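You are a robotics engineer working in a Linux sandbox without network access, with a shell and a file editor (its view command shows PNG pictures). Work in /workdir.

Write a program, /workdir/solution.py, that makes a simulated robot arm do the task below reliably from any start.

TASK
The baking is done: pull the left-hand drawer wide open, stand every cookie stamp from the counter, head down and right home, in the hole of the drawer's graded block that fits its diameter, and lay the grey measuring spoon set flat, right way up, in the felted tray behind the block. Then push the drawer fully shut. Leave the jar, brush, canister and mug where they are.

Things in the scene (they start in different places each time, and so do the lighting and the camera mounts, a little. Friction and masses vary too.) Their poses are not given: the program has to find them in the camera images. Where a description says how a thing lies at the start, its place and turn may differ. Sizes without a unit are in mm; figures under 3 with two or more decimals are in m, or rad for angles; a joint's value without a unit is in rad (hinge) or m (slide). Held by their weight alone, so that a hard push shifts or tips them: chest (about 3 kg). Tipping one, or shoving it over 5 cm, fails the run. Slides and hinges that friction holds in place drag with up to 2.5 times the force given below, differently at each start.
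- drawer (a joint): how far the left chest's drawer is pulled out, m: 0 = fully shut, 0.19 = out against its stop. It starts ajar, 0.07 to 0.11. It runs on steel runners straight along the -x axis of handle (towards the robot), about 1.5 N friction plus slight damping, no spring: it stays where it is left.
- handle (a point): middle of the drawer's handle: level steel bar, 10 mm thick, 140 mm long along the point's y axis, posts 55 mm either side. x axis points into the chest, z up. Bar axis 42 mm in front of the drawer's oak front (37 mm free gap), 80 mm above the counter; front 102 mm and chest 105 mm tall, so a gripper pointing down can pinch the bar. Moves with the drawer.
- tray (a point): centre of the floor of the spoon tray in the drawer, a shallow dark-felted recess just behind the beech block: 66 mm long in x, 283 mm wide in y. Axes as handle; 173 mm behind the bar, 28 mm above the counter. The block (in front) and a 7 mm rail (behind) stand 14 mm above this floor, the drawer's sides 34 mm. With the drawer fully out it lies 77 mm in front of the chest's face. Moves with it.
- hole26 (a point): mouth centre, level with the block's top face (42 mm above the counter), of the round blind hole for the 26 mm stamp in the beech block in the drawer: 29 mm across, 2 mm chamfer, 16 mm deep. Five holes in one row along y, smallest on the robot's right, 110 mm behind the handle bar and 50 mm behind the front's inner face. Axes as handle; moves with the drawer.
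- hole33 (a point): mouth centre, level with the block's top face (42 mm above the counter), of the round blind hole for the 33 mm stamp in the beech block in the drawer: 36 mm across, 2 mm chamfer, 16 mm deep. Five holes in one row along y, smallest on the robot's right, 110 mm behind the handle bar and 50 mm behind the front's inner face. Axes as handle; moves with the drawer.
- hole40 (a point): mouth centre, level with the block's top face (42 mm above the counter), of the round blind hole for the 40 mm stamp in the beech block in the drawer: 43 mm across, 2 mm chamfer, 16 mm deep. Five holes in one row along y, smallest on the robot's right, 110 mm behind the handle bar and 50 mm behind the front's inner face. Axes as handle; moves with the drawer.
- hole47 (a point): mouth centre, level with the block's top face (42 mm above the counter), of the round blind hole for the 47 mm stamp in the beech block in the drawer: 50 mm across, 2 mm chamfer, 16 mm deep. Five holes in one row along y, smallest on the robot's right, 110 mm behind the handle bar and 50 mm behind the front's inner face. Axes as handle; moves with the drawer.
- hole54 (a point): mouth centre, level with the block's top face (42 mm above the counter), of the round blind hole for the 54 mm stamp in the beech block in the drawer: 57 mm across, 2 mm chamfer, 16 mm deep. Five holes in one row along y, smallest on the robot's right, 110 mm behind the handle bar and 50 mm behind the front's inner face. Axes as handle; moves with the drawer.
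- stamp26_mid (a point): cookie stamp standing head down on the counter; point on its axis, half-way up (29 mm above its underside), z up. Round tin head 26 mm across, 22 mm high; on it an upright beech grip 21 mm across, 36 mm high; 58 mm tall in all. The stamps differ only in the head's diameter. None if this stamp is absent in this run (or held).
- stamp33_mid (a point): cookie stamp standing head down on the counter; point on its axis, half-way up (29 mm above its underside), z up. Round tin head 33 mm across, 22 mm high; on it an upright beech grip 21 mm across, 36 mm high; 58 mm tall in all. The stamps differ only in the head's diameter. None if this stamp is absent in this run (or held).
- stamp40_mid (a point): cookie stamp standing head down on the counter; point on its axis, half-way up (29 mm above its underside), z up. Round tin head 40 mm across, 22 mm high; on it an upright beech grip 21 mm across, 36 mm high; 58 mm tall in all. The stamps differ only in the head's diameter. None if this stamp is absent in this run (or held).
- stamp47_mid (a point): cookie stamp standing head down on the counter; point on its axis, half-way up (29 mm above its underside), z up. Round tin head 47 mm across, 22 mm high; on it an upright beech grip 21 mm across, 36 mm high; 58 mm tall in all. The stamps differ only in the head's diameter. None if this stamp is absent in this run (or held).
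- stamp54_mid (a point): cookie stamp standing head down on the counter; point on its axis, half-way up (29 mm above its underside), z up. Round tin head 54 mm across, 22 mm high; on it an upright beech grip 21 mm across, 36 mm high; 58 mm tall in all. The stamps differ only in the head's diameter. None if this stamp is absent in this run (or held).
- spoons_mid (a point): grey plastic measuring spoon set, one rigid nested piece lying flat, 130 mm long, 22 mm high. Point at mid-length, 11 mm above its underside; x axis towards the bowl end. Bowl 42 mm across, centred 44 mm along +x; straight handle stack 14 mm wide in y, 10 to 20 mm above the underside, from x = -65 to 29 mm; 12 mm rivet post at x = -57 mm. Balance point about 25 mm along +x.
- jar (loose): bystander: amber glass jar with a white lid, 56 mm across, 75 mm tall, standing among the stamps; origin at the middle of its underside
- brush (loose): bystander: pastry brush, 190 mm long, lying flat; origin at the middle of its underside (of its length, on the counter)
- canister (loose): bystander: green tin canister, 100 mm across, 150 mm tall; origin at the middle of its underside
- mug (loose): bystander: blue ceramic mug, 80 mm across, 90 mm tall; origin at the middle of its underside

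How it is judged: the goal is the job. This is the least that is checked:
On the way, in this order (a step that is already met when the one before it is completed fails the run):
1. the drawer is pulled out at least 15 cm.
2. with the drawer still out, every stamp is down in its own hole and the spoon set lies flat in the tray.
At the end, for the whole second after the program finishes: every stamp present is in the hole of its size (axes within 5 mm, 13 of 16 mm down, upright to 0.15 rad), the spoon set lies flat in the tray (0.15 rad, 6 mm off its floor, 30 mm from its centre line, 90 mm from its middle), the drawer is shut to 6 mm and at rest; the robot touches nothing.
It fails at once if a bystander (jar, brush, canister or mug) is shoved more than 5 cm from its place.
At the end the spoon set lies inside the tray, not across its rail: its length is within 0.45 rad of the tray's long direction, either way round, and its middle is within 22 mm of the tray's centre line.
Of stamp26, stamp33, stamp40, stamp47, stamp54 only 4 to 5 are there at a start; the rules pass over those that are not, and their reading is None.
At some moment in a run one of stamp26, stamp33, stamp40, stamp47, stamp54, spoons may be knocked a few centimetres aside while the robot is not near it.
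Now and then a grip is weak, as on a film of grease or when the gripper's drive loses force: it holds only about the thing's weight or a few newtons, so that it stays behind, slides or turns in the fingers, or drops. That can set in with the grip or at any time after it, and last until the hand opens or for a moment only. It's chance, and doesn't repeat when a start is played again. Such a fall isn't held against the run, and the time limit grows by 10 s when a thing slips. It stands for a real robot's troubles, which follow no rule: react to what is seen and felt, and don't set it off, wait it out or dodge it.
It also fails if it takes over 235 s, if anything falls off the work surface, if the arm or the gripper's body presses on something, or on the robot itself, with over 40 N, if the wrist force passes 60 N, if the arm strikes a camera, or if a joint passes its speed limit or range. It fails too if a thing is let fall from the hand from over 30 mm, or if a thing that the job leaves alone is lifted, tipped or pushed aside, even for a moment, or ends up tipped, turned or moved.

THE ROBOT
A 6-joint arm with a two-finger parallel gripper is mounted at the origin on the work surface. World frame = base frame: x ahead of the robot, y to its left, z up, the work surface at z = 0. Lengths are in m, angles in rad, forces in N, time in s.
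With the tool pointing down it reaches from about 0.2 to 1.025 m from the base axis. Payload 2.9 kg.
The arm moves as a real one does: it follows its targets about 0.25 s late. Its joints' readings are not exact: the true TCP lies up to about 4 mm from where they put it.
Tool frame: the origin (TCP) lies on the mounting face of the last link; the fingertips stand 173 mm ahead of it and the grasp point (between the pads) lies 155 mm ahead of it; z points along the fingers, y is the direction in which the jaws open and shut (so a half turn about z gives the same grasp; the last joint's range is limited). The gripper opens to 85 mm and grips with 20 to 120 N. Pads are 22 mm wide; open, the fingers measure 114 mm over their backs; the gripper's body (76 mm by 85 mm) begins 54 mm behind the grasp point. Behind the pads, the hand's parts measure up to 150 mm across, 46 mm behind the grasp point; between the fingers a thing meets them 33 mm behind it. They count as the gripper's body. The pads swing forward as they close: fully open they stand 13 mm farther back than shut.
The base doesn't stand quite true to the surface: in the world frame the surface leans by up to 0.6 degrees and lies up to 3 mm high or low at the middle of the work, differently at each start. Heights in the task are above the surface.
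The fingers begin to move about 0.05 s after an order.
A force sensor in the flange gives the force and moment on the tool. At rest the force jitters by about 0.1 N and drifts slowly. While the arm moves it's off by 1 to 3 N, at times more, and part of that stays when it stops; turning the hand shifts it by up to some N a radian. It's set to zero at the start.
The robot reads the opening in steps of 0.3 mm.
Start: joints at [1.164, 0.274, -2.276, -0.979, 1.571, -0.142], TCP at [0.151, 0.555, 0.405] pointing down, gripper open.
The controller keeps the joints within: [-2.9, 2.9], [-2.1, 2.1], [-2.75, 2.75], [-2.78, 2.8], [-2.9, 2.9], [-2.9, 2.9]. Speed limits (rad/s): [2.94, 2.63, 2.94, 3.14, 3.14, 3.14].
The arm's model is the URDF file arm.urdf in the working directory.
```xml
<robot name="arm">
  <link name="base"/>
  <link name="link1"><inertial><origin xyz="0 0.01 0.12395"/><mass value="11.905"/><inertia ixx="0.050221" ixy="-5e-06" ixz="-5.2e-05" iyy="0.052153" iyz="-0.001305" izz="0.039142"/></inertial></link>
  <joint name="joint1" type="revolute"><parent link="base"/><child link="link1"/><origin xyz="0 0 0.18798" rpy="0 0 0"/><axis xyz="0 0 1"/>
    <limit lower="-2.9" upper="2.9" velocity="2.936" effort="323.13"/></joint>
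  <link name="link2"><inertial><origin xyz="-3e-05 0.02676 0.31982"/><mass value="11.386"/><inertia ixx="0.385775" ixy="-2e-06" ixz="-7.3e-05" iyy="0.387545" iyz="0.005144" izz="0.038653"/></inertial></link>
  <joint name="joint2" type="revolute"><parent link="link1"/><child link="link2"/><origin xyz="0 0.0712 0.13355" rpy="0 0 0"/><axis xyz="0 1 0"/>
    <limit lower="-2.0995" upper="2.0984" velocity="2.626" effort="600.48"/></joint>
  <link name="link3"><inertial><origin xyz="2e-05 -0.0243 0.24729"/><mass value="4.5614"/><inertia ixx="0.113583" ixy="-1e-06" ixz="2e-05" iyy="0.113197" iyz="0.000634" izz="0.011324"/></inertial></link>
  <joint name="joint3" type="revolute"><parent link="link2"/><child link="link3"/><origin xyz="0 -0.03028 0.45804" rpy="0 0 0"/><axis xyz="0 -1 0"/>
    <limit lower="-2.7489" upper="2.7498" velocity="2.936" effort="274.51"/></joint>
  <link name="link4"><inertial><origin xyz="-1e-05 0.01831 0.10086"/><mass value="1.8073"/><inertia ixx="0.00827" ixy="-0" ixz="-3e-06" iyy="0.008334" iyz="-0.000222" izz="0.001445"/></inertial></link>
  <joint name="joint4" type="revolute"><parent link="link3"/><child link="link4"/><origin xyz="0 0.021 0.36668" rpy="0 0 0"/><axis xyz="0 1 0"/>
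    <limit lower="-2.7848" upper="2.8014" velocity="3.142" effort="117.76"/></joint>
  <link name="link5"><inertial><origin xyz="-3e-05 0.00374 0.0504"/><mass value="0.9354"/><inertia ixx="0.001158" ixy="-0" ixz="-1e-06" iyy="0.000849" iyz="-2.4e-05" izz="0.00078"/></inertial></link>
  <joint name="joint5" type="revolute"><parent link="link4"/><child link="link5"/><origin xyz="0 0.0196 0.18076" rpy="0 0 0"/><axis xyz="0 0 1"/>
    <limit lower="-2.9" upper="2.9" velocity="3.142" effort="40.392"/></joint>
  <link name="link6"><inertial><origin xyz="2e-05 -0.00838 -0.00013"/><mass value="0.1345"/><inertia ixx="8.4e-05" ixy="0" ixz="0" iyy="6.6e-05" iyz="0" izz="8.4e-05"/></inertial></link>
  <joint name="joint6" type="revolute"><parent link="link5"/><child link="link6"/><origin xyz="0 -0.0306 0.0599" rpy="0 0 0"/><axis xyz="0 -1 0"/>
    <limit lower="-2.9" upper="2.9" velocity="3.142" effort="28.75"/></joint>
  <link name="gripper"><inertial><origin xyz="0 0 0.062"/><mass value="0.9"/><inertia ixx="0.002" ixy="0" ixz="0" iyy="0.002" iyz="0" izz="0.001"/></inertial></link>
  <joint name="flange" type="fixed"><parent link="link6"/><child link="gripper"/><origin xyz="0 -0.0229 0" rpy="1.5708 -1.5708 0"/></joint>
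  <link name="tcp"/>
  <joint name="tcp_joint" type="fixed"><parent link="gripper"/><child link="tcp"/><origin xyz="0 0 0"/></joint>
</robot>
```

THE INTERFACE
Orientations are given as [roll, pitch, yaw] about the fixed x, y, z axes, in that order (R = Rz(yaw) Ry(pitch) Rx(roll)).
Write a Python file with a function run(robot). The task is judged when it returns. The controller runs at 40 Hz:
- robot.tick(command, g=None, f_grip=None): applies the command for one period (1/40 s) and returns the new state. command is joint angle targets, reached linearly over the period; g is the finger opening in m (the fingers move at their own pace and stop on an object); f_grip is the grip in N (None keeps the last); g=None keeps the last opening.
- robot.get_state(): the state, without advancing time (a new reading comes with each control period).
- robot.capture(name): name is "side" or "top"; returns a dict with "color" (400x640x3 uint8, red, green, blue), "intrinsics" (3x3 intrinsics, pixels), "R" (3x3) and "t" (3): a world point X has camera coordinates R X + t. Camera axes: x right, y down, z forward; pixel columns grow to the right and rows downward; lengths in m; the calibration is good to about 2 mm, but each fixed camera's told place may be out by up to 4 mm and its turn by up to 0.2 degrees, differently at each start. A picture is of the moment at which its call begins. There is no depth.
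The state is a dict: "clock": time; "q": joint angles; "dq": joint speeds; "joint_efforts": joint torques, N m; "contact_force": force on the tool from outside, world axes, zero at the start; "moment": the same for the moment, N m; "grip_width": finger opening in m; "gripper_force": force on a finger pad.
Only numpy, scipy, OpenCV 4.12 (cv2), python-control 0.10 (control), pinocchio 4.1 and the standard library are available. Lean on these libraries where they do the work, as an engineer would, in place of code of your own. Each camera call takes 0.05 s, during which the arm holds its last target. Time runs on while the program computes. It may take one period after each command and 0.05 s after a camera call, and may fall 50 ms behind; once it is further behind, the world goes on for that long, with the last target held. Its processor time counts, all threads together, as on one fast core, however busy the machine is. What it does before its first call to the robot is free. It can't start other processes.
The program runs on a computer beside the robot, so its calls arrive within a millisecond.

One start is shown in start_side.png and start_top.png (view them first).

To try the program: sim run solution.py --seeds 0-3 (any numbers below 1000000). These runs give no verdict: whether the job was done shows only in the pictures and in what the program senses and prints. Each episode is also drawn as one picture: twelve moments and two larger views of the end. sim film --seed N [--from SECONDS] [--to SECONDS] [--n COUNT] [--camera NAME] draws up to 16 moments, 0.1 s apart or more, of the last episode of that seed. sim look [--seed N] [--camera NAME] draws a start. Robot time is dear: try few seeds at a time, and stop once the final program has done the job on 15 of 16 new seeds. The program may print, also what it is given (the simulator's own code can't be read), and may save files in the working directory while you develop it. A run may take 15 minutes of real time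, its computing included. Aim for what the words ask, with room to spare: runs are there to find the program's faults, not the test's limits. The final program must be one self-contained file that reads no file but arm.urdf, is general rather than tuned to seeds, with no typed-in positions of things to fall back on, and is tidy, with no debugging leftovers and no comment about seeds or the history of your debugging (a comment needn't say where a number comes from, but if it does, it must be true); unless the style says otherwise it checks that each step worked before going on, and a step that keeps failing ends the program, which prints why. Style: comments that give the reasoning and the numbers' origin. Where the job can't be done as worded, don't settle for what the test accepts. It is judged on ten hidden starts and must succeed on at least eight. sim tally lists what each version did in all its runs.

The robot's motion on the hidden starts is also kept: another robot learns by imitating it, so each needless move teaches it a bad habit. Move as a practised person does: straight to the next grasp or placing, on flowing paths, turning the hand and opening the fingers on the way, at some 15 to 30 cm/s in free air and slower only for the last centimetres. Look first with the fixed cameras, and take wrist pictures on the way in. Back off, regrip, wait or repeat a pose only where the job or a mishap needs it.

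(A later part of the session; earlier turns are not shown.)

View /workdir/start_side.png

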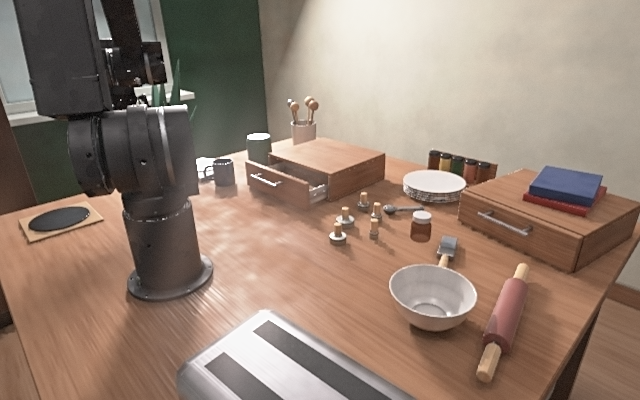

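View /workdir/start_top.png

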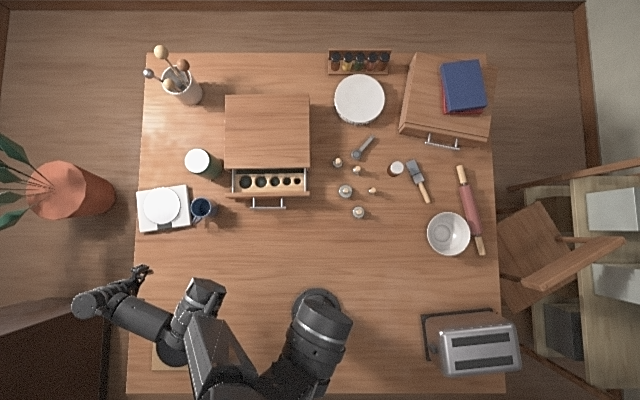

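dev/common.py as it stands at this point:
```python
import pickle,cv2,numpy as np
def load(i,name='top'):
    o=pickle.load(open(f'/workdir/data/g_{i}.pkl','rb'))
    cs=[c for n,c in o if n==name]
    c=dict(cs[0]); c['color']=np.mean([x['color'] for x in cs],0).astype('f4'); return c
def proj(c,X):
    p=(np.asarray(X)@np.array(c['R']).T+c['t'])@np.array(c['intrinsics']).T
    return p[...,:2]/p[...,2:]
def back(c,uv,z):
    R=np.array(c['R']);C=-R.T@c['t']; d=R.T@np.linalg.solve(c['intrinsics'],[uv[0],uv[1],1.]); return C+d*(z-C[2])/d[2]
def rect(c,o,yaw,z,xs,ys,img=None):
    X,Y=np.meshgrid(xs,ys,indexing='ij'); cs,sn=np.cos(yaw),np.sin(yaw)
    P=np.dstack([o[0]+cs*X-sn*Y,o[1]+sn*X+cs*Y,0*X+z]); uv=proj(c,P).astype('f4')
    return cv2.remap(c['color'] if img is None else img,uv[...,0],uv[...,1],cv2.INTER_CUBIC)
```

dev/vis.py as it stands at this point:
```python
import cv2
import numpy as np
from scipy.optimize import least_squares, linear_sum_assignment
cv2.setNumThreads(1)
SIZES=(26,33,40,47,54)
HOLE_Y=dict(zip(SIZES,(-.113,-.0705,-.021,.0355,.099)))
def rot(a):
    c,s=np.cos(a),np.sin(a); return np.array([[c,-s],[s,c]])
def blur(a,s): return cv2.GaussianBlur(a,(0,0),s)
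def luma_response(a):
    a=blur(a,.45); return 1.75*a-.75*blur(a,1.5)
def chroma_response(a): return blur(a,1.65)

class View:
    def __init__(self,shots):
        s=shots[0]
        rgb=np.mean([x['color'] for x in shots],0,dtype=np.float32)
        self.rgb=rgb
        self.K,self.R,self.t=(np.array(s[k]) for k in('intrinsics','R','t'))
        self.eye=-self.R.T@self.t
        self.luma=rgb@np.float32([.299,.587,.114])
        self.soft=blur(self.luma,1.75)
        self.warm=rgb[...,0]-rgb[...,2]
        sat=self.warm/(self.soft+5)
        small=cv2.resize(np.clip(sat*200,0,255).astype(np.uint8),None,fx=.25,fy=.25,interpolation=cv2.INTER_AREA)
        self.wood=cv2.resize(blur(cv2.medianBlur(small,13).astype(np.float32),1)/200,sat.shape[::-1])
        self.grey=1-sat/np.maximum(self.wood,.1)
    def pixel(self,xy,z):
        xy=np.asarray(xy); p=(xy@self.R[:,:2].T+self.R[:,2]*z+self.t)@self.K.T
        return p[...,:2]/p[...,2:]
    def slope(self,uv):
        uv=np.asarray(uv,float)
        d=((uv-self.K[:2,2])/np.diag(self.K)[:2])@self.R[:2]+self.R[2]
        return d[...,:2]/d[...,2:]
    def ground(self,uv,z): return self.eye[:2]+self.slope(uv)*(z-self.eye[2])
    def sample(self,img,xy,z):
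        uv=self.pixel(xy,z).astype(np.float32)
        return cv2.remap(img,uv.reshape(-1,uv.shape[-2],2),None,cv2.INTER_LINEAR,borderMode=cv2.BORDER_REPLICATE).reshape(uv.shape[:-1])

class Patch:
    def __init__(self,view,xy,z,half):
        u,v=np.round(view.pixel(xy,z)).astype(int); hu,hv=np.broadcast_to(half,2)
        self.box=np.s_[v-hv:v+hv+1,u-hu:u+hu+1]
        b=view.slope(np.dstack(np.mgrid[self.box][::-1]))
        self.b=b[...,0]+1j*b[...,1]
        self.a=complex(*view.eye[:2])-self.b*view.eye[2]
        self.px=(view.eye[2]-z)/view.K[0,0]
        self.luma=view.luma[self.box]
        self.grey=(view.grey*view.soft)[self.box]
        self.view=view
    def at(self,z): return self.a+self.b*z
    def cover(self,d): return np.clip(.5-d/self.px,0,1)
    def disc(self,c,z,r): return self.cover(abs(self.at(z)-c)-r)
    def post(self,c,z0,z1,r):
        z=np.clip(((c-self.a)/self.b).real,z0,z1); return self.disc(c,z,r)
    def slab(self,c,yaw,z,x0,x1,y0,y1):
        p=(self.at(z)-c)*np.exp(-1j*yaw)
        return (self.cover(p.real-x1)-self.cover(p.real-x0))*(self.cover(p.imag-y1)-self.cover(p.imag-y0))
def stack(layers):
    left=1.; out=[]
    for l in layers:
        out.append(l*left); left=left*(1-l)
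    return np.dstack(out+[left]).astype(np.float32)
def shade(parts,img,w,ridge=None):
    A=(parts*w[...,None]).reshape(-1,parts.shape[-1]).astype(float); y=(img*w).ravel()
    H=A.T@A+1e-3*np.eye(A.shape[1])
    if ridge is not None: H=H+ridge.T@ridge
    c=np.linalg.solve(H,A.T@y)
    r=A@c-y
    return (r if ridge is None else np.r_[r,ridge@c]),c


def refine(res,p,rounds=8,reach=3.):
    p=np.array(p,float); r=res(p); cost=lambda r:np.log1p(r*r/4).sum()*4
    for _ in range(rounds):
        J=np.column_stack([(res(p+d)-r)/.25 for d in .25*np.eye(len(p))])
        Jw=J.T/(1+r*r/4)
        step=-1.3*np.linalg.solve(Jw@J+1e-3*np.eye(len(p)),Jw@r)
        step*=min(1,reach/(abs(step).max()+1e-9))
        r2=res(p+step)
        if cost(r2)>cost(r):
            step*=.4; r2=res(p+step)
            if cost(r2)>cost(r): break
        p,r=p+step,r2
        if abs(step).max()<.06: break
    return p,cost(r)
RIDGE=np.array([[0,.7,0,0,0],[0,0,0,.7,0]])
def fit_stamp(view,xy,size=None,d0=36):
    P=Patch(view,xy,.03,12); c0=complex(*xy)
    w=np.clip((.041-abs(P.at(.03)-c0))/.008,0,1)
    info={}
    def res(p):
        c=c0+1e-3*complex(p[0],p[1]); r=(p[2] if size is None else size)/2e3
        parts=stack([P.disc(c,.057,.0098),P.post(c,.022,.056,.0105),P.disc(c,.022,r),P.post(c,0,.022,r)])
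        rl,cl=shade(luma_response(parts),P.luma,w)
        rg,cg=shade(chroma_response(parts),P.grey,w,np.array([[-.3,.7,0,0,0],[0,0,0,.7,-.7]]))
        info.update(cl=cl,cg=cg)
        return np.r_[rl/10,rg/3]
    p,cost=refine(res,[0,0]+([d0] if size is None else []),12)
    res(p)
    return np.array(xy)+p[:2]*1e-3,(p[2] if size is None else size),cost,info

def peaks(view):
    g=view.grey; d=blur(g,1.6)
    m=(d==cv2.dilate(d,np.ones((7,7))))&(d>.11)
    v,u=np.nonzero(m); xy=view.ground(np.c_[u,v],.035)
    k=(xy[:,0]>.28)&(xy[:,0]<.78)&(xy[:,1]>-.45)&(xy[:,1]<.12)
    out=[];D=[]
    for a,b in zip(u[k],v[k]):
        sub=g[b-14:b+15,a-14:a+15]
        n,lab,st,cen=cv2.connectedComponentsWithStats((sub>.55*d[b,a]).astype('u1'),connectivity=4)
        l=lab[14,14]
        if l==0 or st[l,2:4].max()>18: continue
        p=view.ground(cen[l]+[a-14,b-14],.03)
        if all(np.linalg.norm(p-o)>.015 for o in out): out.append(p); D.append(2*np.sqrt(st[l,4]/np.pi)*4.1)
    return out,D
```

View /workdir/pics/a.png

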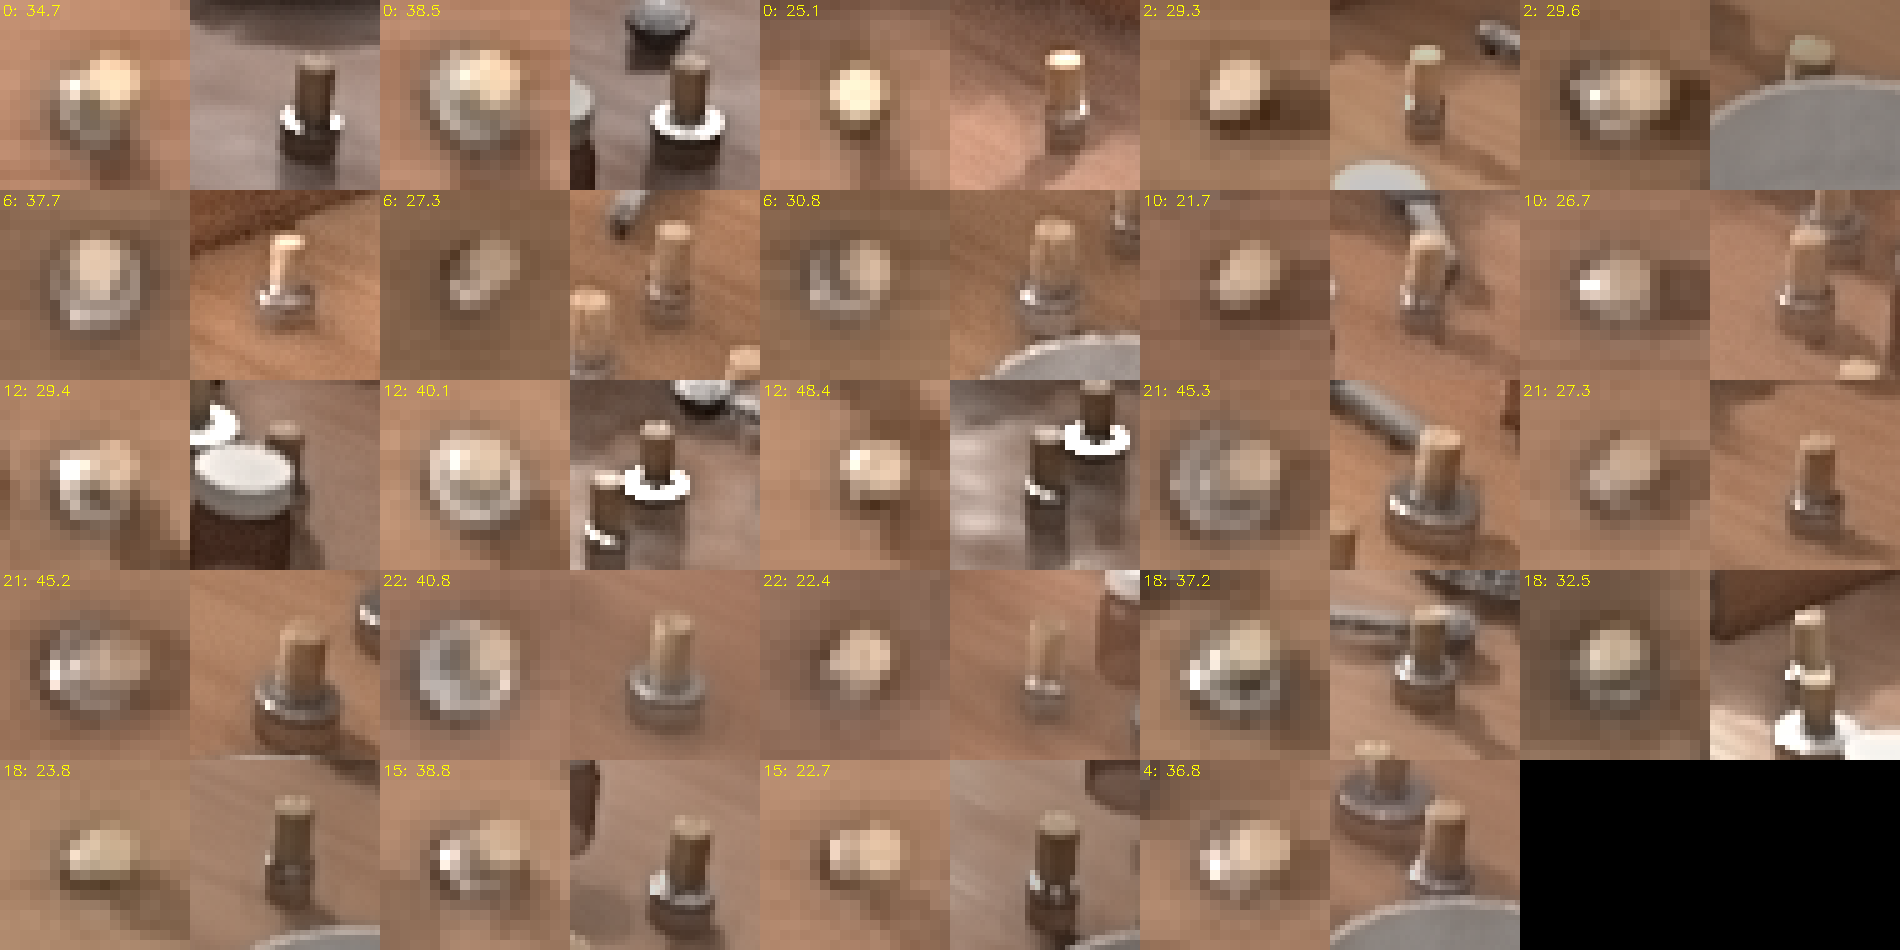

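```bash
cd /workdir/dev; python3 - <<'E'
s=open('vis.py').read()
s=s.replace("self.soft=blur(self.luma,1.75)","""plain=self.luma
        for _ in range(3): plain=(self.luma+.75*blur(plain,1.5))/1.75
        self.plain=plain
        self.soft=blur(plain,1.65)""").replace("self.soft+5","self.soft+1")
s=s.replace("self.view=view","self.view=view; self.plain=view.plain[self.box]")
a=s.index('RIDGE=');b=s.index('def peaks')
s=s[:a]+'''
import os
PRI=np.array(eval(os.environ.get('PRI','[.38,.3,.85,.1,0]')));STR=np.array(eval(os.environ.get('STR','[10,30,10,30,10]')))
WL=float(os.environ.get('WL',14))
def tint(parts,P,w,prior,pull):
    A=(chroma_response(parts*P.plain[...,None])*w[...,None]).reshape(-1,len(prior))/2.5
    y=(P.grey*w).ravel()/2.5
    c=np.linalg.solve(A.T@A+np.diag(pull**2.),A.T@y+pull**2*prior)
    return np.r_[A@c-y,pull*(c-prior)],c
def fit_stamp(view,xy,size=None,d0=36):
    P=Patch(view,xy,.03,12); c0=complex(*xy)
    w=np.clip((.041-abs(P.at(.03)-c0))/.008,0,1)
    info={}
    def res(p):
        c=c0+1e-3*complex(p[0],p[1]); r=(p[2] if size is None else size)/2e3
        parts=stack([P.disc(c,.057,.0098),P.post(c,.022,.056,.0105),P.disc(c,.021,r-.0005),P.post(c,0,.021,r)])
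        rl,cl=shade(luma_response(parts),P.luma,w)
        rg,cg=tint(parts,P,w,PRI,STR)
        info.update(cl=cl,cg=cg*100)
        return np.r_[rl/WL,rg]
    p,cost=refine(res,[0,0]+([d0] if size is None else []),12)
    res(p)
    return np.array(xy)+p[:2]*1e-3,(p[2] if size is None else size),cost,info
'''+s[b:]
s=s.replace("    return np.dstack(out+[left]).astype(np.float32)","    return np.dstack(out+[left]).astype(np.float32)")
open('vis.py','w').write(s)
E
cat > t3.py <<'E'
from common import load
from vis import *
import sys
np.set_printoptions(precision=0,suppress=True,linewidth=170)
D=[];C=[]
for i in range(24):
    v=View([load(i)]); xy,d=peaks(v); row=[]
    for p,s in zip(xy,d):
        if p[1]>-.03: continue
        q,dd,cost,info=fit_stamp(v,p,d0=max(s,26))
        if v.sample(v.grey,q[None,None],.057)[0,0]>.72: continue
        row.append(dd); D.append(dd); C.append(info['cg'])
    if len(sys.argv)>1: print(i,np.round(sorted(row),1).tolist())
D=np.array(D);C=np.array(C)
print(np.round(np.sort(D),1).tolist())
for s in SIZES:
    m=abs(D-s)<3.5; print(s,m.sum(),'%.1f %.1f'%(D[m].mean(),D[m].std()),np.median(C[m],0),C[m].std(0))
E
export OMP_NUM_THREADS=1; python3 t3.py; STR='[100,100,200,100,30]' python3 t3.py 1
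```

```text
[22.5, 23.2, 23.5, 24.1, 24.7, 25.0, 25.2, 25.6, 25.6, 25.9, 26.0, 26.1, 26.5, 26.9, 27.1, 27.4, 28.0, 28.6, 29.8, 30.2, 30.5, 31.8, 32.1, 32.3, 32.5, 32.8, 33.0, 33.0, 33.0, 33.0, 33.6, 33.6, 34.6, 35.3, 35.3, 35.3, 38.5, 40.1, 40.1, 40.2, 41.2, 41.4, 41.4, 41.6, 41.8, 42.2, 42.3, 42.5, 42.5, 42.6, 42.7, 42.9, 43.2, 43.3, 47.7, 48.0, 48.0, 48.2, 48.3, 48.5, 48.8, 48.9, 48.9, 48.9, 49.0, 49.0, 49.1, 49.3, 49.5, 49.6, 49.8, 50.1, 50.6, 54.1, 54.7, 54.9, 55.1, 55.1, 55.3, 55.4, 55.4, 55.5, 55.8, 55.8, 55.9, 56.0, 56.1, 56.2, 56.3, 56.4, 56.5, 56.7, 56.9, 57.3, 57.3]
26 18 25.7 1.6 [30. 33. 87. 11. -2.] [11.  7.  9.  7.  1.]
33 18 32.9 1.6 [ 24.  36. 104.  10.  -2.] [10.  8. 33.  8.  2.]
40 18 41.7 1.2 [25. 45. 93. 12. -0.] [ 9. 13. 18. 17.  3.]
47 18 48.9 0.6 [26. 40. 93. 21.  0.] [ 9.  7.  5. 11.  1.]
54 23 55.6 1.3 [29. 48. 95. 17.  3.] [30. 12.  6. 14.  2.]
0 [22.5, 36.0, 42.3, 49.6, 55.1]
1 [26.7, 35.0, 41.5, 49.8, 55.8]
2 [24.0, 34.6, 48.9, 56.2]
3 [23.8, 42.6, 47.8, 56.5]
4 [31.8, 43.5, 49.7, 56.0]
5 [24.3, 34.9, 49.3, 50.3, 57.6]
6 [27.3, 35.6, 40.9, 48.5, 56.0]
7 [24.1, 36.6, 49.7, 57.8]
8 [33.8, 35.8, 43.5, 48.8, 56.3]
9 [33.8, 41.8, 56.3]
10 [24.6, 33.8, 43.0, 56.3]
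11 [27.1, 33.9, 48.2, 55.6]
12 [25.8, 34.8, 42.6, 49.4, 56.5]
13 [25.8, 36.1, 42.3, 55.1]
14 [26.4, 42.8, 51.2, 57.1]
15 [26.2, 33.5, 47.8]
16 [27.4, 49.8, 56.0]
17 [23.5, 43.0, 50.4, 56.0]
18 [27.2, 36.0, 42.7, 56.4]
19 [26.4, 35.2, 42.5, 50.3]
20 [35.7, 49.3, 56.1]
21 [30.6, 39.3, 46.0, 55.2]
22 [28.0, 43.7, 57.2]
23 [26.4, 49.8]
[22.5, 23.5, 23.8, 24.0, 24.1, 24.3, 24.6, 25.8, 25.8, 26.2, 26.4, 26.4, 26.4, 26.7, 27.1, 27.2, 27.3, 27.4, 28.0, 30.6, 31.8, 33.5, 33.8, 33.8, 33.8, 33.9, 34.6, 34.8, 34.9, 35.0, 35.2, 35.6, 35.7, 35.8, 36.0, 36.0, 36.1, 36.6, 39.3, 40.9, 41.5, 41.8, 42.3, 42.3, 42.5, 42.6, 42.6, 42.7, 42.8, 43.0, 43.0, 43.5, 43.5, 43.7, 46.0, 47.8, 47.8, 48.2, 48.5, 48.8, 48.9, 49.3, 49.3, 49.4, 49.6, 49.7, 49.7, 49.8, 49.8, 49.8, 50.3, 50.3, 50.4, 51.2, 55.1, 55.1, 55.2, 55.6, 55.8, 56.0, 56.0, 56.0, 56.0, 56.1, 56.2, 56.3, 56.3, 56.3, 56.4, 56.5, 56.5, 57.1, 57.2, 57.6, 57.8]
26 18 25.8 1.4 [34. 30. 85. 10. -2.] [6. 2. 0. 1. 1.]
33 18 34.5 1.5 [31. 37. 87. 11. -2.] [ 7. 11.  3.  7.  2.]
40 14 41.7 1.7 [33. 35. 88. 11. -1.] [4. 5. 2. 2. 2.]
47 22 48.4 2.1 [33. 35. 90. 13.  0.] [10.  5.  3.  4.  2.]
54 20 55.8 1.2 [35. 39. 94. 13.  3.] [5. 5. 5. 3. 2.]
```

```bash
cd /workdir/dev; python3 - <<'E'
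s=open('vis.py').read()
s=s.replace("import cv2\n","import cv2,os\nCS=float(os.environ.get('CS',1.65));DR=float(os.environ.get('DR',.0005))\n").replace("blur(a,1.65)","blur(a,CS)").replace("blur(plain,1.65)","blur(plain,CS)").replace("r-.0005","r-DR")
a=s.index('def fit_stamp');
s=s[:a]+'''
def find_jar(view):
    lid=blur(view.grey*view.soft,3.)-1*blur(view.grey*view.soft,8)
    core=cv2.erode(view.grey,cv2.getStructuringElement(cv2.MORPH_ELLIPSE,(7,7)))
    m=(lid==cv2.dilate(lid,np.ones((9,9))))&(core>.6)&(lid>15)
    v,u=np.nonzero(m); xy=view.ground(np.c_[u,v],.075); best=None
    for p,s in zip(xy,lid[v,u]):
        if not(.25<p[0]<.8 and -.5<p[1]<.05): continue
        P=Patch(view,p,.075,11); c0=complex(*p); w=np.clip((.038-abs(P.at(.075)-c0))/.006,0,1); o={}
        def res(q):
            c=c0+1e-3*complex(*q); r,o['c']=shade(luma_response(stack([P.disc(c,.074,.0265),P.post(c,0,.07,.028)])),P.luma,w); return r/14
        q,cost=refine(res,[0,0]); res(q)
        score=(o['c'][0]-o['c'][2])/np.sqrt(cost+50)
        if best is None or score>best[0]: best=(score,p+q*1e-3)
    return best[1]
def fit_stamp(view,xy,size=None,d0=36,others=()):
    P=Patch(view,xy,.03,12); c0=complex(*xy)
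    w=np.clip((.041-abs(P.at(.03)-c0))/.008,0,1)
    for o,z,r in others: w=w*np.clip((abs(P.at(z)-complex(*o))-r-.006)/.008,0,1)
    info={}
    def res(p):
        c=c0+1e-3*complex(p[0],p[1]); r=(p[2] if size is None else size)/2e3
        parts=stack([P.disc(c,.057,.0098),P.post(c,.022,.056,.0105),P.disc(c,.021,r-DR),P.post(c,0,.021,r)])
        rl,cl=shade(luma_response(parts),P.luma,w)
        rg,cg=tint(parts,P,w,PRI,STR)
        info.update(cl=cl,cg=cg*100)
        return np.r_[rl/WL,rg]
    p,cost=refine(res,[0,0]+([d0] if size is None else []),12)
    res(p)
    return np.array(xy)+p[:2]*1e-3,(p[2] if size is None else size),cost,info

def peaks(view,jar):
    g=view.grey.copy()
    cv2.circle(g,tuple(int(x) for x in view.pixel(jar,.075)*16),int(9.3*16),0,-1,shift=4)
    d=blur(g,1.6)
    m=(d==cv2.dilate(d,np.ones((7,7))))&(d>.11)
    v,u=np.nonzero(m); xy=view.ground(np.c_[u,v],.035)
    k=(xy[:,0]>.28)&(xy[:,0]<.78)&(xy[:,1]>-.47)&(xy[:,1]<.12)
    out=[];D=[]
    for a,b in zip(u[k],v[k]):
        sub=g[b-16:b+17,a-16:a+17]
        n,lab,st,cen=cv2.connectedComponentsWithStats((sub>.6*d[b,a]).astype('u1'),connectivity=4)
        l=lab[16,16]
        if l==0 or st[l,2:4].max()>17: continue
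        p=view.ground(cen[l]+[a-16,b-16],.03)
        if all(np.linalg.norm(p-o)>.015 for o in out): out.append(p); D.append(2*np.sqrt(st[l,4]/np.pi)*4.1)
    return out,D
'''
open('vis.py','w').write(s)
E
cat > t3.py <<'E'
from common import load
from vis import *
import sys,itertools
np.set_printoptions(precision=0,suppress=True,linewidth=170)
D=[];C=[];L=[];E=[]
for i in range(24):
    v=View([load(i)]); jar=find_jar(v); xy,d=peaks(v,jar); row=[];cs=[]
    for k,(p,s) in enumerate(zip(xy,d)):
        if p[1]>-.03 or p[0]>.68: continue
        q,dd,cost,info=fit_stamp(v,p,d0=max(s-6,26),others=[(jar,.075,.027)]+[(o,.022,d[j]/2e3) for j,o in enumerate(xy) if j!=k])
        if i==8 and q[1]<-.38 and q[0]>.42: continue
        row.append(dd); cs.append(info['cg'])
    o=np.argsort(row); row=np.array(row)[o]; cs=np.array(cs)[o]
    if len(sys.argv)>1: print(i,np.round(row,1).tolist(),jar*1e3,cs[:,2])
    if len(row)>5: continue
    lab=min(itertools.combinations(SIZES,len(row)),key=lambda c:((row-np.array(c)-.7)**2).sum())
    if i==21: lab=(33,40,47,54)
    D+=list(row);L+=list(lab);C+=list(cs)
D=np.array(D);C=np.array(C);L=np.array(L)
print(' | '.join('%d n%d %.1f sd%.2f [%.1f %.1f]'%(s,(L==s).sum(),D[L==s].mean(),D[L==s].std(),D[L==s].min(),D[L==s].max()) for s in SIZES), np.median(C,0))
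E
export OMP_NUM_THREADS=1 PRI='[.33,.35,.9,.12,0]'; STR='[100,100,60,100,30]' python3 t3.py 1
for cs in 1.65 1.9; do for st in 15 60; do for wl in 8 20; do (echo $cs $st $wl $(CS=$cs WL=$wl STR="[100,100,$st,100,30]" python3 t3.py)) & done; done; wait; done
```

```text
0 [22.2, 34.6, 40.3, 48.0, 54.8] [ 415. -260.] [ 90.  98. 102.  97.  97.]
1 [26.2, 33.4, 41.2, 49.6, 55.5] [ 550. -402.] [ 91. 107.  98.  92. 109.]
2 [23.2, 33.6, 48.2, 55.1] [ 392. -205.] [90. 95. 90. 95.]
3 [22.6, 42.3, 48.0, 56.1] [ 434. -110.] [90. 88. 91. 93.]
4 [30.6, 42.4, 49.6, 56.0] [ 496. -174.] [105.  93.  90.  85.]
5 [24.0, 33.5, 48.9, 56.6] [ 519. -231.] [ 90. 108.  96.  98.]
6 [26.6, 34.3, 40.1, 48.4, 55.7] [ 396. -157.] [90. 91. 91. 89. 94.]
7 [23.2, 35.4, 49.6, 57.5] [ 522. -244.] [93. 99. 96. 91.]
8 [32.4, 42.5, 48.6, 55.8] [ 353. -298.] [109.  96.  93. 100.]
9 [22.2, 33.1, 40.8, 55.8] [ 564. -246.] [91. 93. 91. 91.]
10 [23.6, 31.7, 41.3, 55.3] [ 449. -234.] [ 90. 111.  97.  99.]
11 [26.5, 33.5, 47.7, 55.3] [ 445. -199.] [90. 91. 95. 90.]
12 [25.3, 32.0, 41.7, 48.9, 56.1] [ 479. -326.] [ 92. 129.  96. 101.  97.]
13 [25.9, 34.1, 40.7, 54.7] [ 401. -356.] [ 90. 106.  94.  99.]
14 [25.9, 40.3, 48.4, 55.7] [ 563. -147.] [ 90. 109. 106. 103.]
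15 [25.3, 31.6, 47.5] [ 532. -289.] [ 90. 103.  95.]
16 [26.9, 48.9, 55.3] [ 403. -349.] [ 92.  99. 101.]
17 [22.9, 41.9, 49.5, 55.5] [ 434. -226.] [ 89. 103.  94. 103.]
18 [26.2, 35.3, 41.0, 55.3] [ 422. -213.] [ 90.  89. 104. 103.]
19 [25.6, 34.2, 41.4, 49.5] [ 465. -209.] [89. 93. 93. 98.]
20 [34.2, 48.9, 55.5] [ 388. -332.] [102.  94.  96.]
21 [29.9, 37.9, 46.9, 54.9] [ 446. -136.] [89. 99. 81. 90.]
22 [27.4, 41.6, 56.5] [ 572. -187.] [ 90. 106. 104.]
23 [25.4, 41.2, 49.2] [ 553. -260.] [90. 87. 99.]
26 n20 24.9 sd1.65 [22.2 27.4] | 33 n18 33.2 sd1.49 [29.9 35.4] | 40 n17 41.1 sd1.06 [37.9 42.5] | 47 n19 48.7 sd0.78 [46.9 49.6] | 54 n21 55.7 sd0.64 [54.7 57.5] [30. 37. 94. 13. -0.]
1.65 60 20 26 n20 24.7 sd1.70 [21.6 27.3] | 33 n18 33.2 sd1.48 [29.8 35.3] | 40 n17 41.2 sd1.11 [37.8 42.7] | 47 n19 48.8 sd0.83 [46.9 49.9] | 54 n21 55.9 sd0.65 [54.8 57.6] [30. 37. 93. 13. -0.]
1.65 15 20 26 n22 25.1 sd2.16 [21.6 29.4] | 33 n16 32.4 sd1.67 [29.8 35.2] | 40 n17 41.0 sd1.17 [38.1 42.6] | 47 n19 48.8 sd0.81 [47.1 49.9] | 54 n21 55.9 sd0.65 [54.8 57.5] [30. 36. 96. 12. -0.]
1.65 60 8 26 n20 25.2 sd1.62 [22.3 27.8] | 33 n18 33.2 sd1.54 [30.1 35.4] | 40 n17 40.9 sd1.03 [38.1 42.4] | 47 n19 48.3 sd0.80 [46.8 49.5] | 54 n21 55.3 sd0.75 [54.5 57.3] [30. 37. 95. 13. 0.]
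1.65 15 8 26 n23 25.9 sd2.14 [22.1 30.1] | 33 n15 32.7 sd1.47 [30.2 35.0] | 40 n17 40.7 sd1.17 [38.2 42.7] | 47 n19 48.3 sd0.77 [46.8 49.4] | 54 n21 55.3 sd0.75 [54.5 57.3] [30. 36. 97. 13. -0.]
1.9 15 20 26 n22 25.9 sd2.09 [22.4 29.9] | 33 n16 32.8 sd1.52 [30.1 35.2] | 40 n17 41.4 sd1.05 [38.7 43.0] | 47 n19 49.1 sd0.86 [47.4 50.7] | 54 n21 56.3 sd0.82 [54.6 58.3] [ 26. 34. 103. 13. -2.]
1.9 15 8 26 n22 26.5 sd1.82 [22.8 29.8] | 33 n16 32.8 sd1.39 [30.4 35.3] | 40 n17 41.0 sd1.12 [38.7 43.1] | 47 n19 48.6 sd0.81 [46.9 49.8] | 54 n21 55.6 sd0.79 [54.4 57.7] [ 26. 34. 105. 13. -2.]
1.9 60 8 26 n20 26.4 sd1.61 [22.9 29.2] | 33 n18 34.0 sd1.45 [31.4 36.5] | 40 n17 41.4 sd0.99 [38.9 43.2] | 47 n19 48.6 sd0.82 [47.0 49.7] | 54 n21 55.6 sd0.79 [54.3 57.7] [ 26. 35. 100. 13. -2.]
1.9 60 20 26 n20 25.9 sd1.78 [22.7 28.7] | 33 n18 34.1 sd1.38 [31.2 36.5] | 40 n17 41.8 sd1.01 [39.0 43.1] | 47 n19 49.2 sd0.89 [47.2 50.7] | 54 n21 56.4 sd0.83 [54.6 58.4] [26. 35. 98. 13. -2.]
```

```bash
cd /workdir/dev; cat >> vis.py <<'E'

def plan_grid(x0,x1,y0,y1,step):
    return np.dstack(np.meshgrid(np.arange(x0,x1,step),np.arange(y0,y1,step),indexing='ij'))
def best_match(view,img,z,grid,template,half,yaws):
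    step=grid[1,0,0]-grid[0,0,0]; flat=view.sample(img,grid,z)
    n=np.round(np.array(half)/step).astype(int)
    local=(np.arange(-n[0],n[0]+1)[:,None]+1j*np.arange(-n[1],n[1]+1))*step
    best=(-np.inf,)
    for yaw in yaws:
        m=cv2.matchTemplate(flat,template(local*np.exp(-1j*yaw)).astype(np.float32),cv2.TM_CCOEFF_NORMED)
        k=np.unravel_index(m.argmax(),m.shape)
        best=max(best,(m[k],*grid[k[0]+n[0],k[1]+n[1]],yaw))
    return best[0],np.array(best[1:])
def find_drawer(view):
    def holes(p):
        t=0
        for s,y in HOLE_Y.items():
            d=abs(p-1j*y)-(s+3)/2e3; t=t+np.clip(d/.004,-1,1)*(d<.008)
        return t
    sc,pose=best_match(view,view.luma,.042,plan_grid(.35,.8,-.1,.48,.004),holes,(.05,.136),np.arange(-.24,.25,.06))
    return fit_drawer(view,pose,SIZES)
def fit_drawer(view,pose,empty,bar=1.):
    c0=complex(*pose[:2]); turn0=np.exp(1j*pose[2]); spots=[]
    for s in empty:
        h=c0+turn0*1j*HOLE_Y[s]; P=Patch(view,(h.real,h.imag),.042,s//8+6)
        spots.append((s,P,np.clip(((s+3)/2e3+.008-abs(P.at(.042)-h))/.003,0,1)))
    h=c0-.11*turn0; B=Patch(view,(h.real,h.imag),.08,(24,12)); wb=B.slab(h,pose[2],.08,-.016,.026,-.082,.082)
    def res(p):
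        yaw=pose[2]+p[2]*.01; turn=np.exp(1j*yaw); c=c0+1e-3*complex(p[0],p[1]); out=[]
        for s,P,w in spots:
            h=c+turn*1j*HOLE_Y[s]; r=(s+3)/2e3; bore=P.disc(h,.040,r)
            parts=stack([np.minimum(bore,P.disc(h,.026,r)),bore,P.disc(h,.042,r+.002)])
            out.append(shade(luma_response(parts),P.luma,w,np.array([[0,0,1.,-1.]]))[0]/12)
        h=c-.11*turn
        parts=stack([B.slab(h,yaw,.08,-.005,.005,-.07,.07),B.slab(h,yaw,.08,0,.05,-.059,-.051)+B.slab(h,yaw,.08,0,.05,.051,.059)])
        rl=shade(luma_response(parts),B.luma,wb)[0]/25; rg=shade(chroma_response(parts),B.grey,wb)[0]/10
        return np.concatenate(out+[rl*bar,rg*bar])
    p,cost=refine(res,[0,0,0])
    return pose+p*[1e-3,1e-3,.01]
def spoon_shape(p):
    return np.minimum(abs(p-.044)-.021,np.maximum(abs(p.imag)-.007,abs(p.real+.018)-.047))
def find_spoon(view):
    def t(p):
        d=spoon_shape(p); return (np.clip(.5-d/.012,0,1)-.35)*(d<.018)
    sc,pose=best_match(view,np.clip(view.grey,0,1),.018,plan_grid(.3,.9,-.5,.15,.005),t,(.085,.085),np.arange(0,6.28,np.pi/16))
    P=Patch(view,pose[:2],.018,22); c0=complex(*pose[:2])
    w=np.clip((.02-spoon_shape((P.at(.018)-c0)*np.exp(-1j*pose[2])))/.005,0,1)
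    def res(p):
        q=(P.at(.018)-c0-1e-3*complex(p[0],p[1]))*np.exp(-1j*(pose[2]+p[2]*.02))
        return tint(stack([P.cover(spoon_shape(q))]),P,w,np.array([.95,0]),np.array([30,30]))[0]
    p,cost=refine(res,[0,0,0])
    return pose+p*[1e-3,1e-3,.02],sc,cost
def ajar(view,pose):
    g=plan_grid(0,.12,-.12,.121,.001)[:,::8]@rot(pose[2]).T+pose[:2]
    return np.median(view.sample(view.luma,g,.105),1),np.median(view.sample(view.grey,g,.105),1)
E
cat > t4.py <<'E'
from common import load
from vis import *
import time
np.set_printoptions(precision=1,suppress=True,linewidth=170)
PR=[]
for i in range(24):
    t=time.time();v=View([load(i)]);t0=time.time(); p=find_drawer(v); t1=time.time(); s=find_spoon(v); t2=time.time()
    a=fit_drawer(v,p,SIZES,0); b=fit_drawer(v,p,())
    print(i,p*1e3,'holes',(a-p)*1e3,'bar',(b-p)*1e3,'spoon',s[0]*[1e3,1e3,57.3],'%.2f %.0f'%s[1:],'%.3f %.3f %.3f'%(t0-t,t1-t0,t2-t1))
    g=plan_grid(-.06,.12,-.18,.181,.001)[::-1,::-1]@rot(p[2]).T+p[:2]
    PR.append(np.dstack([v.sample(v.rgb[...,k].copy(),g,.105) for k in(2,1,0)]).astype('u1'))
cv2.imwrite('../pics/a.png',np.vstack([np.hstack(PR[r:r+4]) for r in range(0,24,4)]))
E
OMP_NUM_THREADS=1 python3 t4.py
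```

View /workdir/pics/a.png

```text
0 [623.6 134.   50.3] holes [-0.4  0.1  0.2] bar [ 0.3 -1.5 -9.2] spoon [ 658.  -161.8  213.2] 0.60 604 0.488 0.115 0.034
1 [534.6 165.7 -53.2] holes [ 0.3  0.1 -3.2] bar [-1.1  0.5  8.8] spoon [ 425.2 -192.9   88.6] 0.59 2886 0.712 0.058 0.033
2 [595.1 250.1 -51.2] holes [ 0.2  0.1 -1.9] bar [-1.3  0.   5.1] spoon [ 677.1 -104.3  265.8] 0.56 755 0.020 0.053 0.033
3 [619.3 213.9  12. ] holes [ 0.3 -0.  -1.5] bar [-2.1  0.9  8.1] spoon [ 647.1 -148.1   34.5] 0.56 935 0.015 0.048 0.026
4 [610.2 180.9 -49.9] holes [ 0.3 -0.1 -3.2] bar [-1.4 -0.7 -4.6] spoon [540.2 -61.4 228.2] 0.57 513 0.018 0.073 0.023
5 [617.5 195.2 -31. ] holes [  1.8   0.2 -10.2] bar [-1.3 -1.5 -9.2] spoon [ 396.4 -189.7   47.4] 0.57 1927 0.021 0.058 0.029
6 [534.5 210.1  -8.2] holes [ 0.1 -0.  -0.6] bar [ -0.3  -1.2 -13. ] spoon [ 665.2 -193.9   22.2] 0.58 755 0.022 0.043 0.022
7 [576.6 260.7 -27. ] holes [ 0.5  0.  -3.2] bar [ -1.6  -1.3 -10.6] spoon [638.3 -44.8 237.4] 0.57 586 0.017 0.071 0.022
8 [611.  153.3  36.2] holes [ 0.2  0.  -2.4] bar [-1.  -0.5 -3. ] spoon [ 621.7 -110.8  252.2] 0.52 710 0.015 0.070 0.023
9 [643.6 135.8  28.5] holes [ 1.3 -0.2  7.8] bar [-1.7 -0.  -7. ] spoon [ 457.4 -160.3  269.7] 0.56 2095 0.017 0.056 0.028
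10 [584.8 130.7 -40.8] holes [ 0.1  0.  -1.6] bar [ -0.9  -1.8 -14.8] spoon [ 658.1 -173.7   50.4] 0.52 701 0.014 0.058 0.024
11 [570.6 200.4 -52.6] holes [ 0.2 -0.   0.9] bar [-0.7 -0.6 -7.8] spoon [ 669.3 -151.6  347.5] 0.55 616 0.015 0.041 0.022
12 [581.2 194.6 -43.7] holes [ 1.7  0.1 -2.2] bar [ -1.   -1.6 -10.5] spoon [ 671.4 -125.    90.6] 0.55 859 0.016 0.055 0.023
13 [543.8 175.  -29. ] holes [ 0.3  0.1 -2.5] bar [-0.8 -0.8 -5. ] spoon [ 637.6 -160.    20.9] 0.59 957 0.015 0.050 0.025
14 [616.3 193.4  47.6] holes [0.8 0.  0.3] bar [-1.6 -0.5 -5.6] spoon [ 438.4 -105.9   -1.4] 0.58 1098 0.015 0.057 0.022
15 [591.7 231.1 -53.1] holes [ 1.6  0.2 -4.9] bar [ -1.1  -1.8 -14.8] spoon [ 398.8 -291.   273.6] 0.56 1375 0.016 0.051 0.033
16 [591.5 193.5 -21.7] holes [ 0.7 -0.1  6. ] bar [-0.5 -0.4 -6.9] spoon [ 638.9 -309.4  146.5] 0.56 1725 0.015 0.051 0.025
17 [524.2 190.3  -7.2] holes [-0.  -0.  -0.1] bar [-0.2 -0.3 -4.3] spoon [ 617.  -158.   141.5] 0.57 574 0.016 0.060 0.026
18 [536.9 228.9 -49.1] holes [ 1.8  0.  -2.2] bar [ -2.1  -1.3 -11.9] spoon [ 502.5 -342.2  113.9] 0.56 1401 0.111 0.067 0.034
19 [640.1 191.3 -44.2] holes [ 0.6 -0.  -6.2] bar [-1.3 -0.5 -4.1] spoon [ 672.3 -252.3  282.8] 0.58 521 0.053 0.066 0.025
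20 [610.3 182.7  10.6] holes [ 0.3 -0.2  0. ] bar [-1.1  1.   2.3] spoon [648.6 -80.7  89.5] 0.57 612 0.314 0.049 0.025
21 [644.4 165.8 -45.8] holes [ 0.2 -0.   0.6] bar [ -1.   -1.4 -16.6] spoon [ 574.5 -181.2  181.5] 0.58 1547 0.020 0.051 0.033
22 [572.9 205.   22.9] holes [ 0.2 -0.  -2.3] bar [-0.1 -0.6 -4.9] spoon [674.6 -68.4 101. ] 0.58 751 0.019 0.087 0.022
23 [579.1 208.9 -46.8] holes [ 0.4 -0.   1.3] bar [-1.  -0.4 -3.6] spoon [689.3 -77.8  26.2] 0.50 800 0.017 0.063 0.028
```

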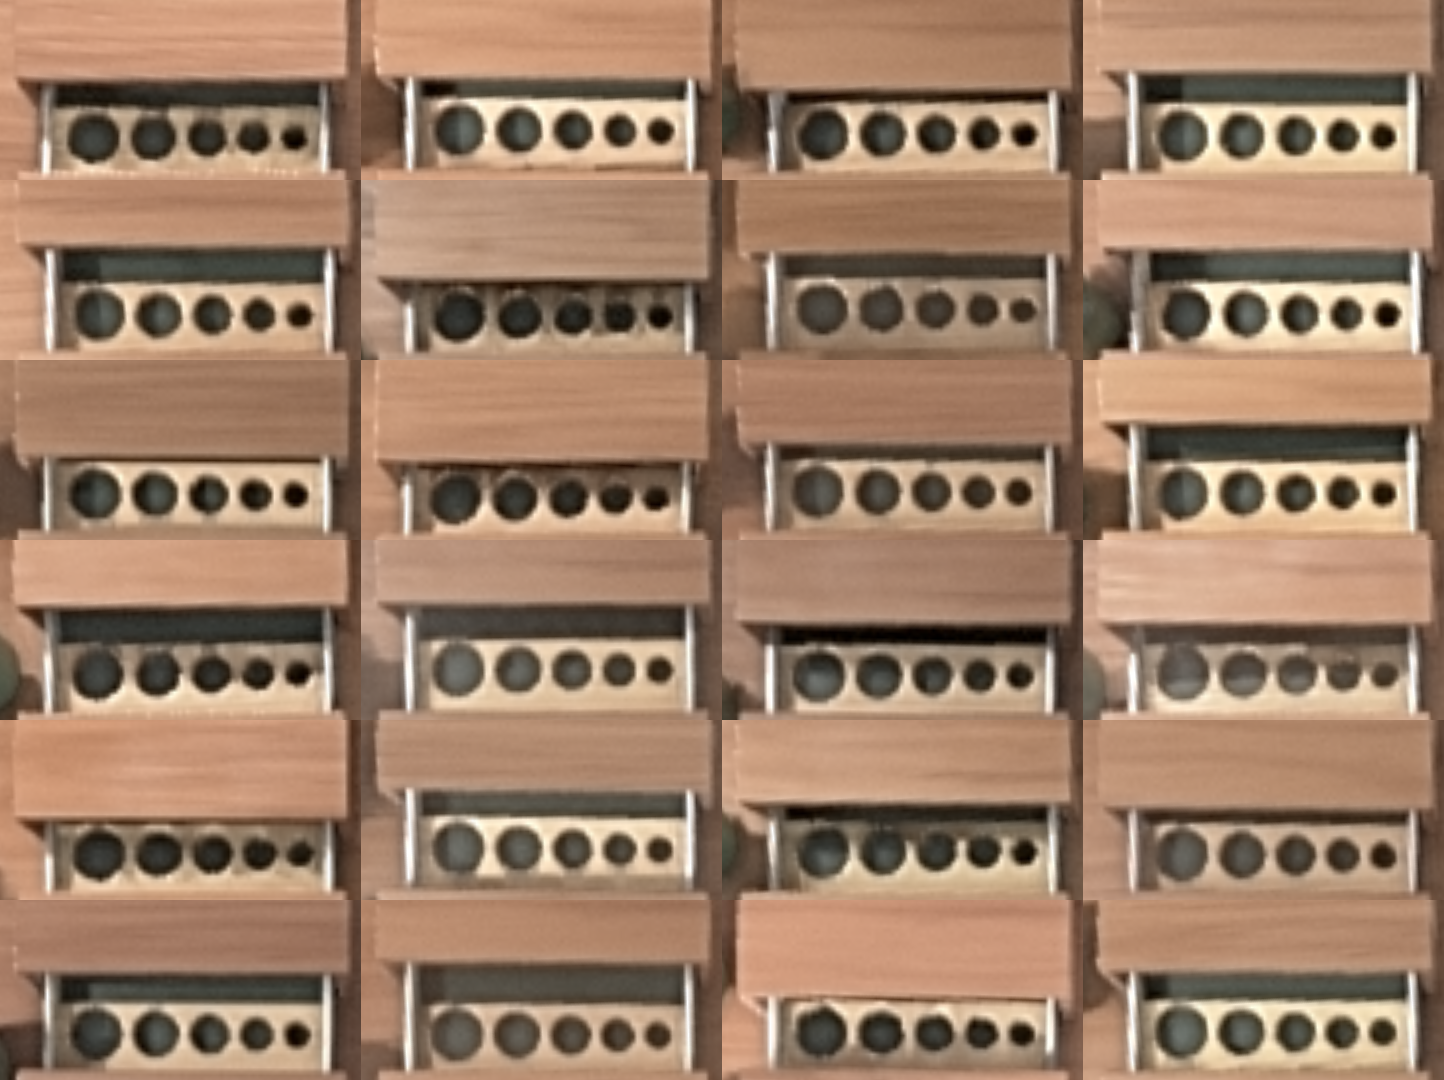

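```bash
cd /workdir/dev; cat > arm0.py <<'E'
import pinocchio as pin, pickle
DT=.025
class Arm:
    def __init__(self,robot):
        self.robot=robot
        self.model=pin.buildModelFromUrdf('arm.urdf'); self.data=self.model.createData()
        self.frame=self.model.addFrame(pin.Frame('grasp',6,self.model.frames[self.model.getFrameId('tcp')].placement*pin.SE3(np.eye(3),np.array([0,0,.155])),pin.FrameType.OP_FRAME)); self.data=self.model.createData()
        self.s=robot.get_state(); self.q=np.array(self.s['q']); M=self.fk(self.q)
        self.p=M.translation.copy(); self.yaw=np.arctan2(M.rotation[1,1],M.rotation[0,1]); self.log=[]; self.g=.085; self.f=40; self.tag=''
    def fk(self,q):
        pin.framesForwardKinematics(self.model,self.data,q); return self.data.oMf[self.frame].copy()
    def tick(self,p=None,yaw=None):
        if p is not None: self.p=np.array(p)
        if yaw is not None: self.yaw=yaw
        y=np.array([np.cos(self.yaw),np.sin(self.yaw),0]); z=np.array([0,0,-1.]); R=np.c_[np.cross(y,z),y,z]
        for _ in range(3):
            M=self.fk(self.q); e=np.r_[self.p-M.translation,pin.log3(R@M.rotation.T)]
            self.q=self.q+np.linalg.solve(pin.computeFrameJacobian(self.model,self.data,self.q,self.frame,pin.LOCAL_WORLD_ALIGNED),e)
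        self.s=s=self.robot.tick(self.q,self.g,self.f); self.pos=self.fk(np.array(s['q'])).translation; self.F=np.array(s['contact_force'])
        self.log.append((self.tag,np.r_[s['clock'],self.p,self.pos,self.F,s['moment'],s['grip_width'],s['gripper_force'],self.g,self.q,s['q']]))
    def go(self,p,yaw=None,v=.2,stop=None,lin=False):
        p0,y0=self.p.copy(),self.yaw; yaw=y0 if yaw is None else yaw; p=np.array(p)
        n=int(max(np.linalg.norm(p-p0)/v,abs(yaw-y0)/1.,.4)/DT)
        for i in range(1,n+1):
            u=i/n; u=u if lin else u**3*(10-15*u+6*u*u); self.tick(p0+u*(p-p0),y0+u*(yaw-y0))
            if stop and stop(): return True
    def wait(self,t):
        for _ in range(int(t/DT)): self.tick()
def run(robot):
    a=Arm(robot); print(a.p,a.yaw); shots={}
    def shot(n): shots[n]=(robot.capture('top'),robot.capture('side'),a.s['q'])
    try:
        v=View([robot.capture('top') for _ in range(3)]); D=find_drawer(v); jar=find_jar(v); xy,d=peaks(v,jar)
        st=[fit_stamp(v,p,d0=s)[:2] for p,s in zip(xy,d) if p[1]<-.03 and np.linalg.norm(p-jar)>.05]
        L,G=ajar(v,D); print(D,st,robot.get_state()['clock'])
        ex=np.r_[np.cos(D[2]),np.sin(D[2]),0]; ey=np.r_[-ex[1],ex[0],0]; Z=np.array([0,0,1.]); c=np.r_[D[:2],0]; h=c-.11*ex
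        yaw=D[2]+np.pi*round((a.yaw-1.0-D[2])/np.pi)
        a.g=.04; a.tag='toh'; a.go(h+.14*Z,yaw); a.go(h+.083*Z,v=.1); a.wait(.5); print(a.q)
        a.tag='close';a.g=0; a.wait(1); shot('handle'); a.tag='pull'; a.go(h+.083*Z-.07*ex,v=.1); a.wait(.5); F0=a.F.copy(); a.tag='stop'
        a.go(h+.083*Z-.125*ex,v=.02,lin=True,stop=lambda:(a.F-F0)@ex>5); a.tick(a.pos); a.wait(.8); h=a.pos*[1,1,0]; shot('out')
        a.tag='open';a.g=.035; a.wait(.6); a.go(h+.15*Z,v=.1)
        p,d=max(st,key=lambda s:s[1]); s=np.r_[p,0]; a.g=.05;a.tag='tos'; a.go(s+.15*Z); shot('above'); a.go(s+.052*Z,v=.1); a.wait(.6); shot('at')
        a.tag='closes'
        for g in np.arange(.05,.015,-.0007): a.g=g; a.tick()
        a.g=0; a.wait(.6); a.tag='lift'; a.go(s+.15*Z,v=.1); a.wait(.5); shot('lift')
        D2=fit_drawer(View([shots['lift'][0]]),np.r_[(h+.11*ex)[:2],D[2]],SIZES); print(D2,h+.11*ex)
        H=h+.11*ex+.099*ey; a.tag='toH'; a.go(H+.15*Z)
        for k,off in enumerate((.007,-.007,.0025,0)):
            a.tag='app'; a.go(H+off*ey+.106*Z,v=.1); a.wait(.6); F0=a.F.copy(); a.tag='down%d'%k
            a.go(H+off*ey+.072*Z,v=.015,lin=True,stop=lambda:(a.F-F0)[2]>4); a.tick(a.p+[0,0,a.pos[2]-a.p[2]]); a.wait(.8); shot('down%d'%k)
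            if k<3: a.go(H+off*ey+.106*Z,v=.1)
        a.tag='rel'; a.g=.032; a.wait(.6); a.go(H+.15*Z,v=.1); a.go(H+.15*Z-.3*ey); a.wait(.3); shot('end')
    finally:
        pickle.dump((a.log,shots),open('data/exp.pkl','wb'))
E
cd ..; cat dev/vis.py dev/arm0.py | sed "s/os.environ.get('PRI','[^']*')/'[.33,.35,.9,.12,0]'/; s/os.environ.get('STR','[^']*')/'[100,100,200,100,30]'/" > dev/exp.py; sim run dev/exp.py --seeds 3; python3 -c "import matplotlib"
```

```text
seed 3: ran (36.47 s, 0.07 s of it while the program computed)
  peaks (forces smoothed over 0.04 s; joint_speed as a share of its limit): {'wrist_N': 15.3, 'joint_speed': 0.34}
  printed:
    [0.15035791 0.5546092  0.24918727] -0.26480038399510125
    [0.619333   0.21387678 0.01191391] [(array([ 0.49522195, -0.05231618]), np.float64(41.732488873161365)), (array([ 0.46402665, -0.21585469]), np.float64(22.77636467392002)), (array([ 0.39222227, -0.18953586]), np.float64(56.19183687859573)), (array([ 0.39620743, -0.42148184]), np.float64(47.85407161961235))] 0.2167
    [ 0.2471157   0.74529228 -2.41111841 -1.58561794  1.57079547 -1.33559821]
    [0.49985268 0.21214844 0.01122358] [0.4968038  0.21225192 0.        ]
seed 3 drawn, picture: /workdir/pics/film_25_3.png
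1 run
```

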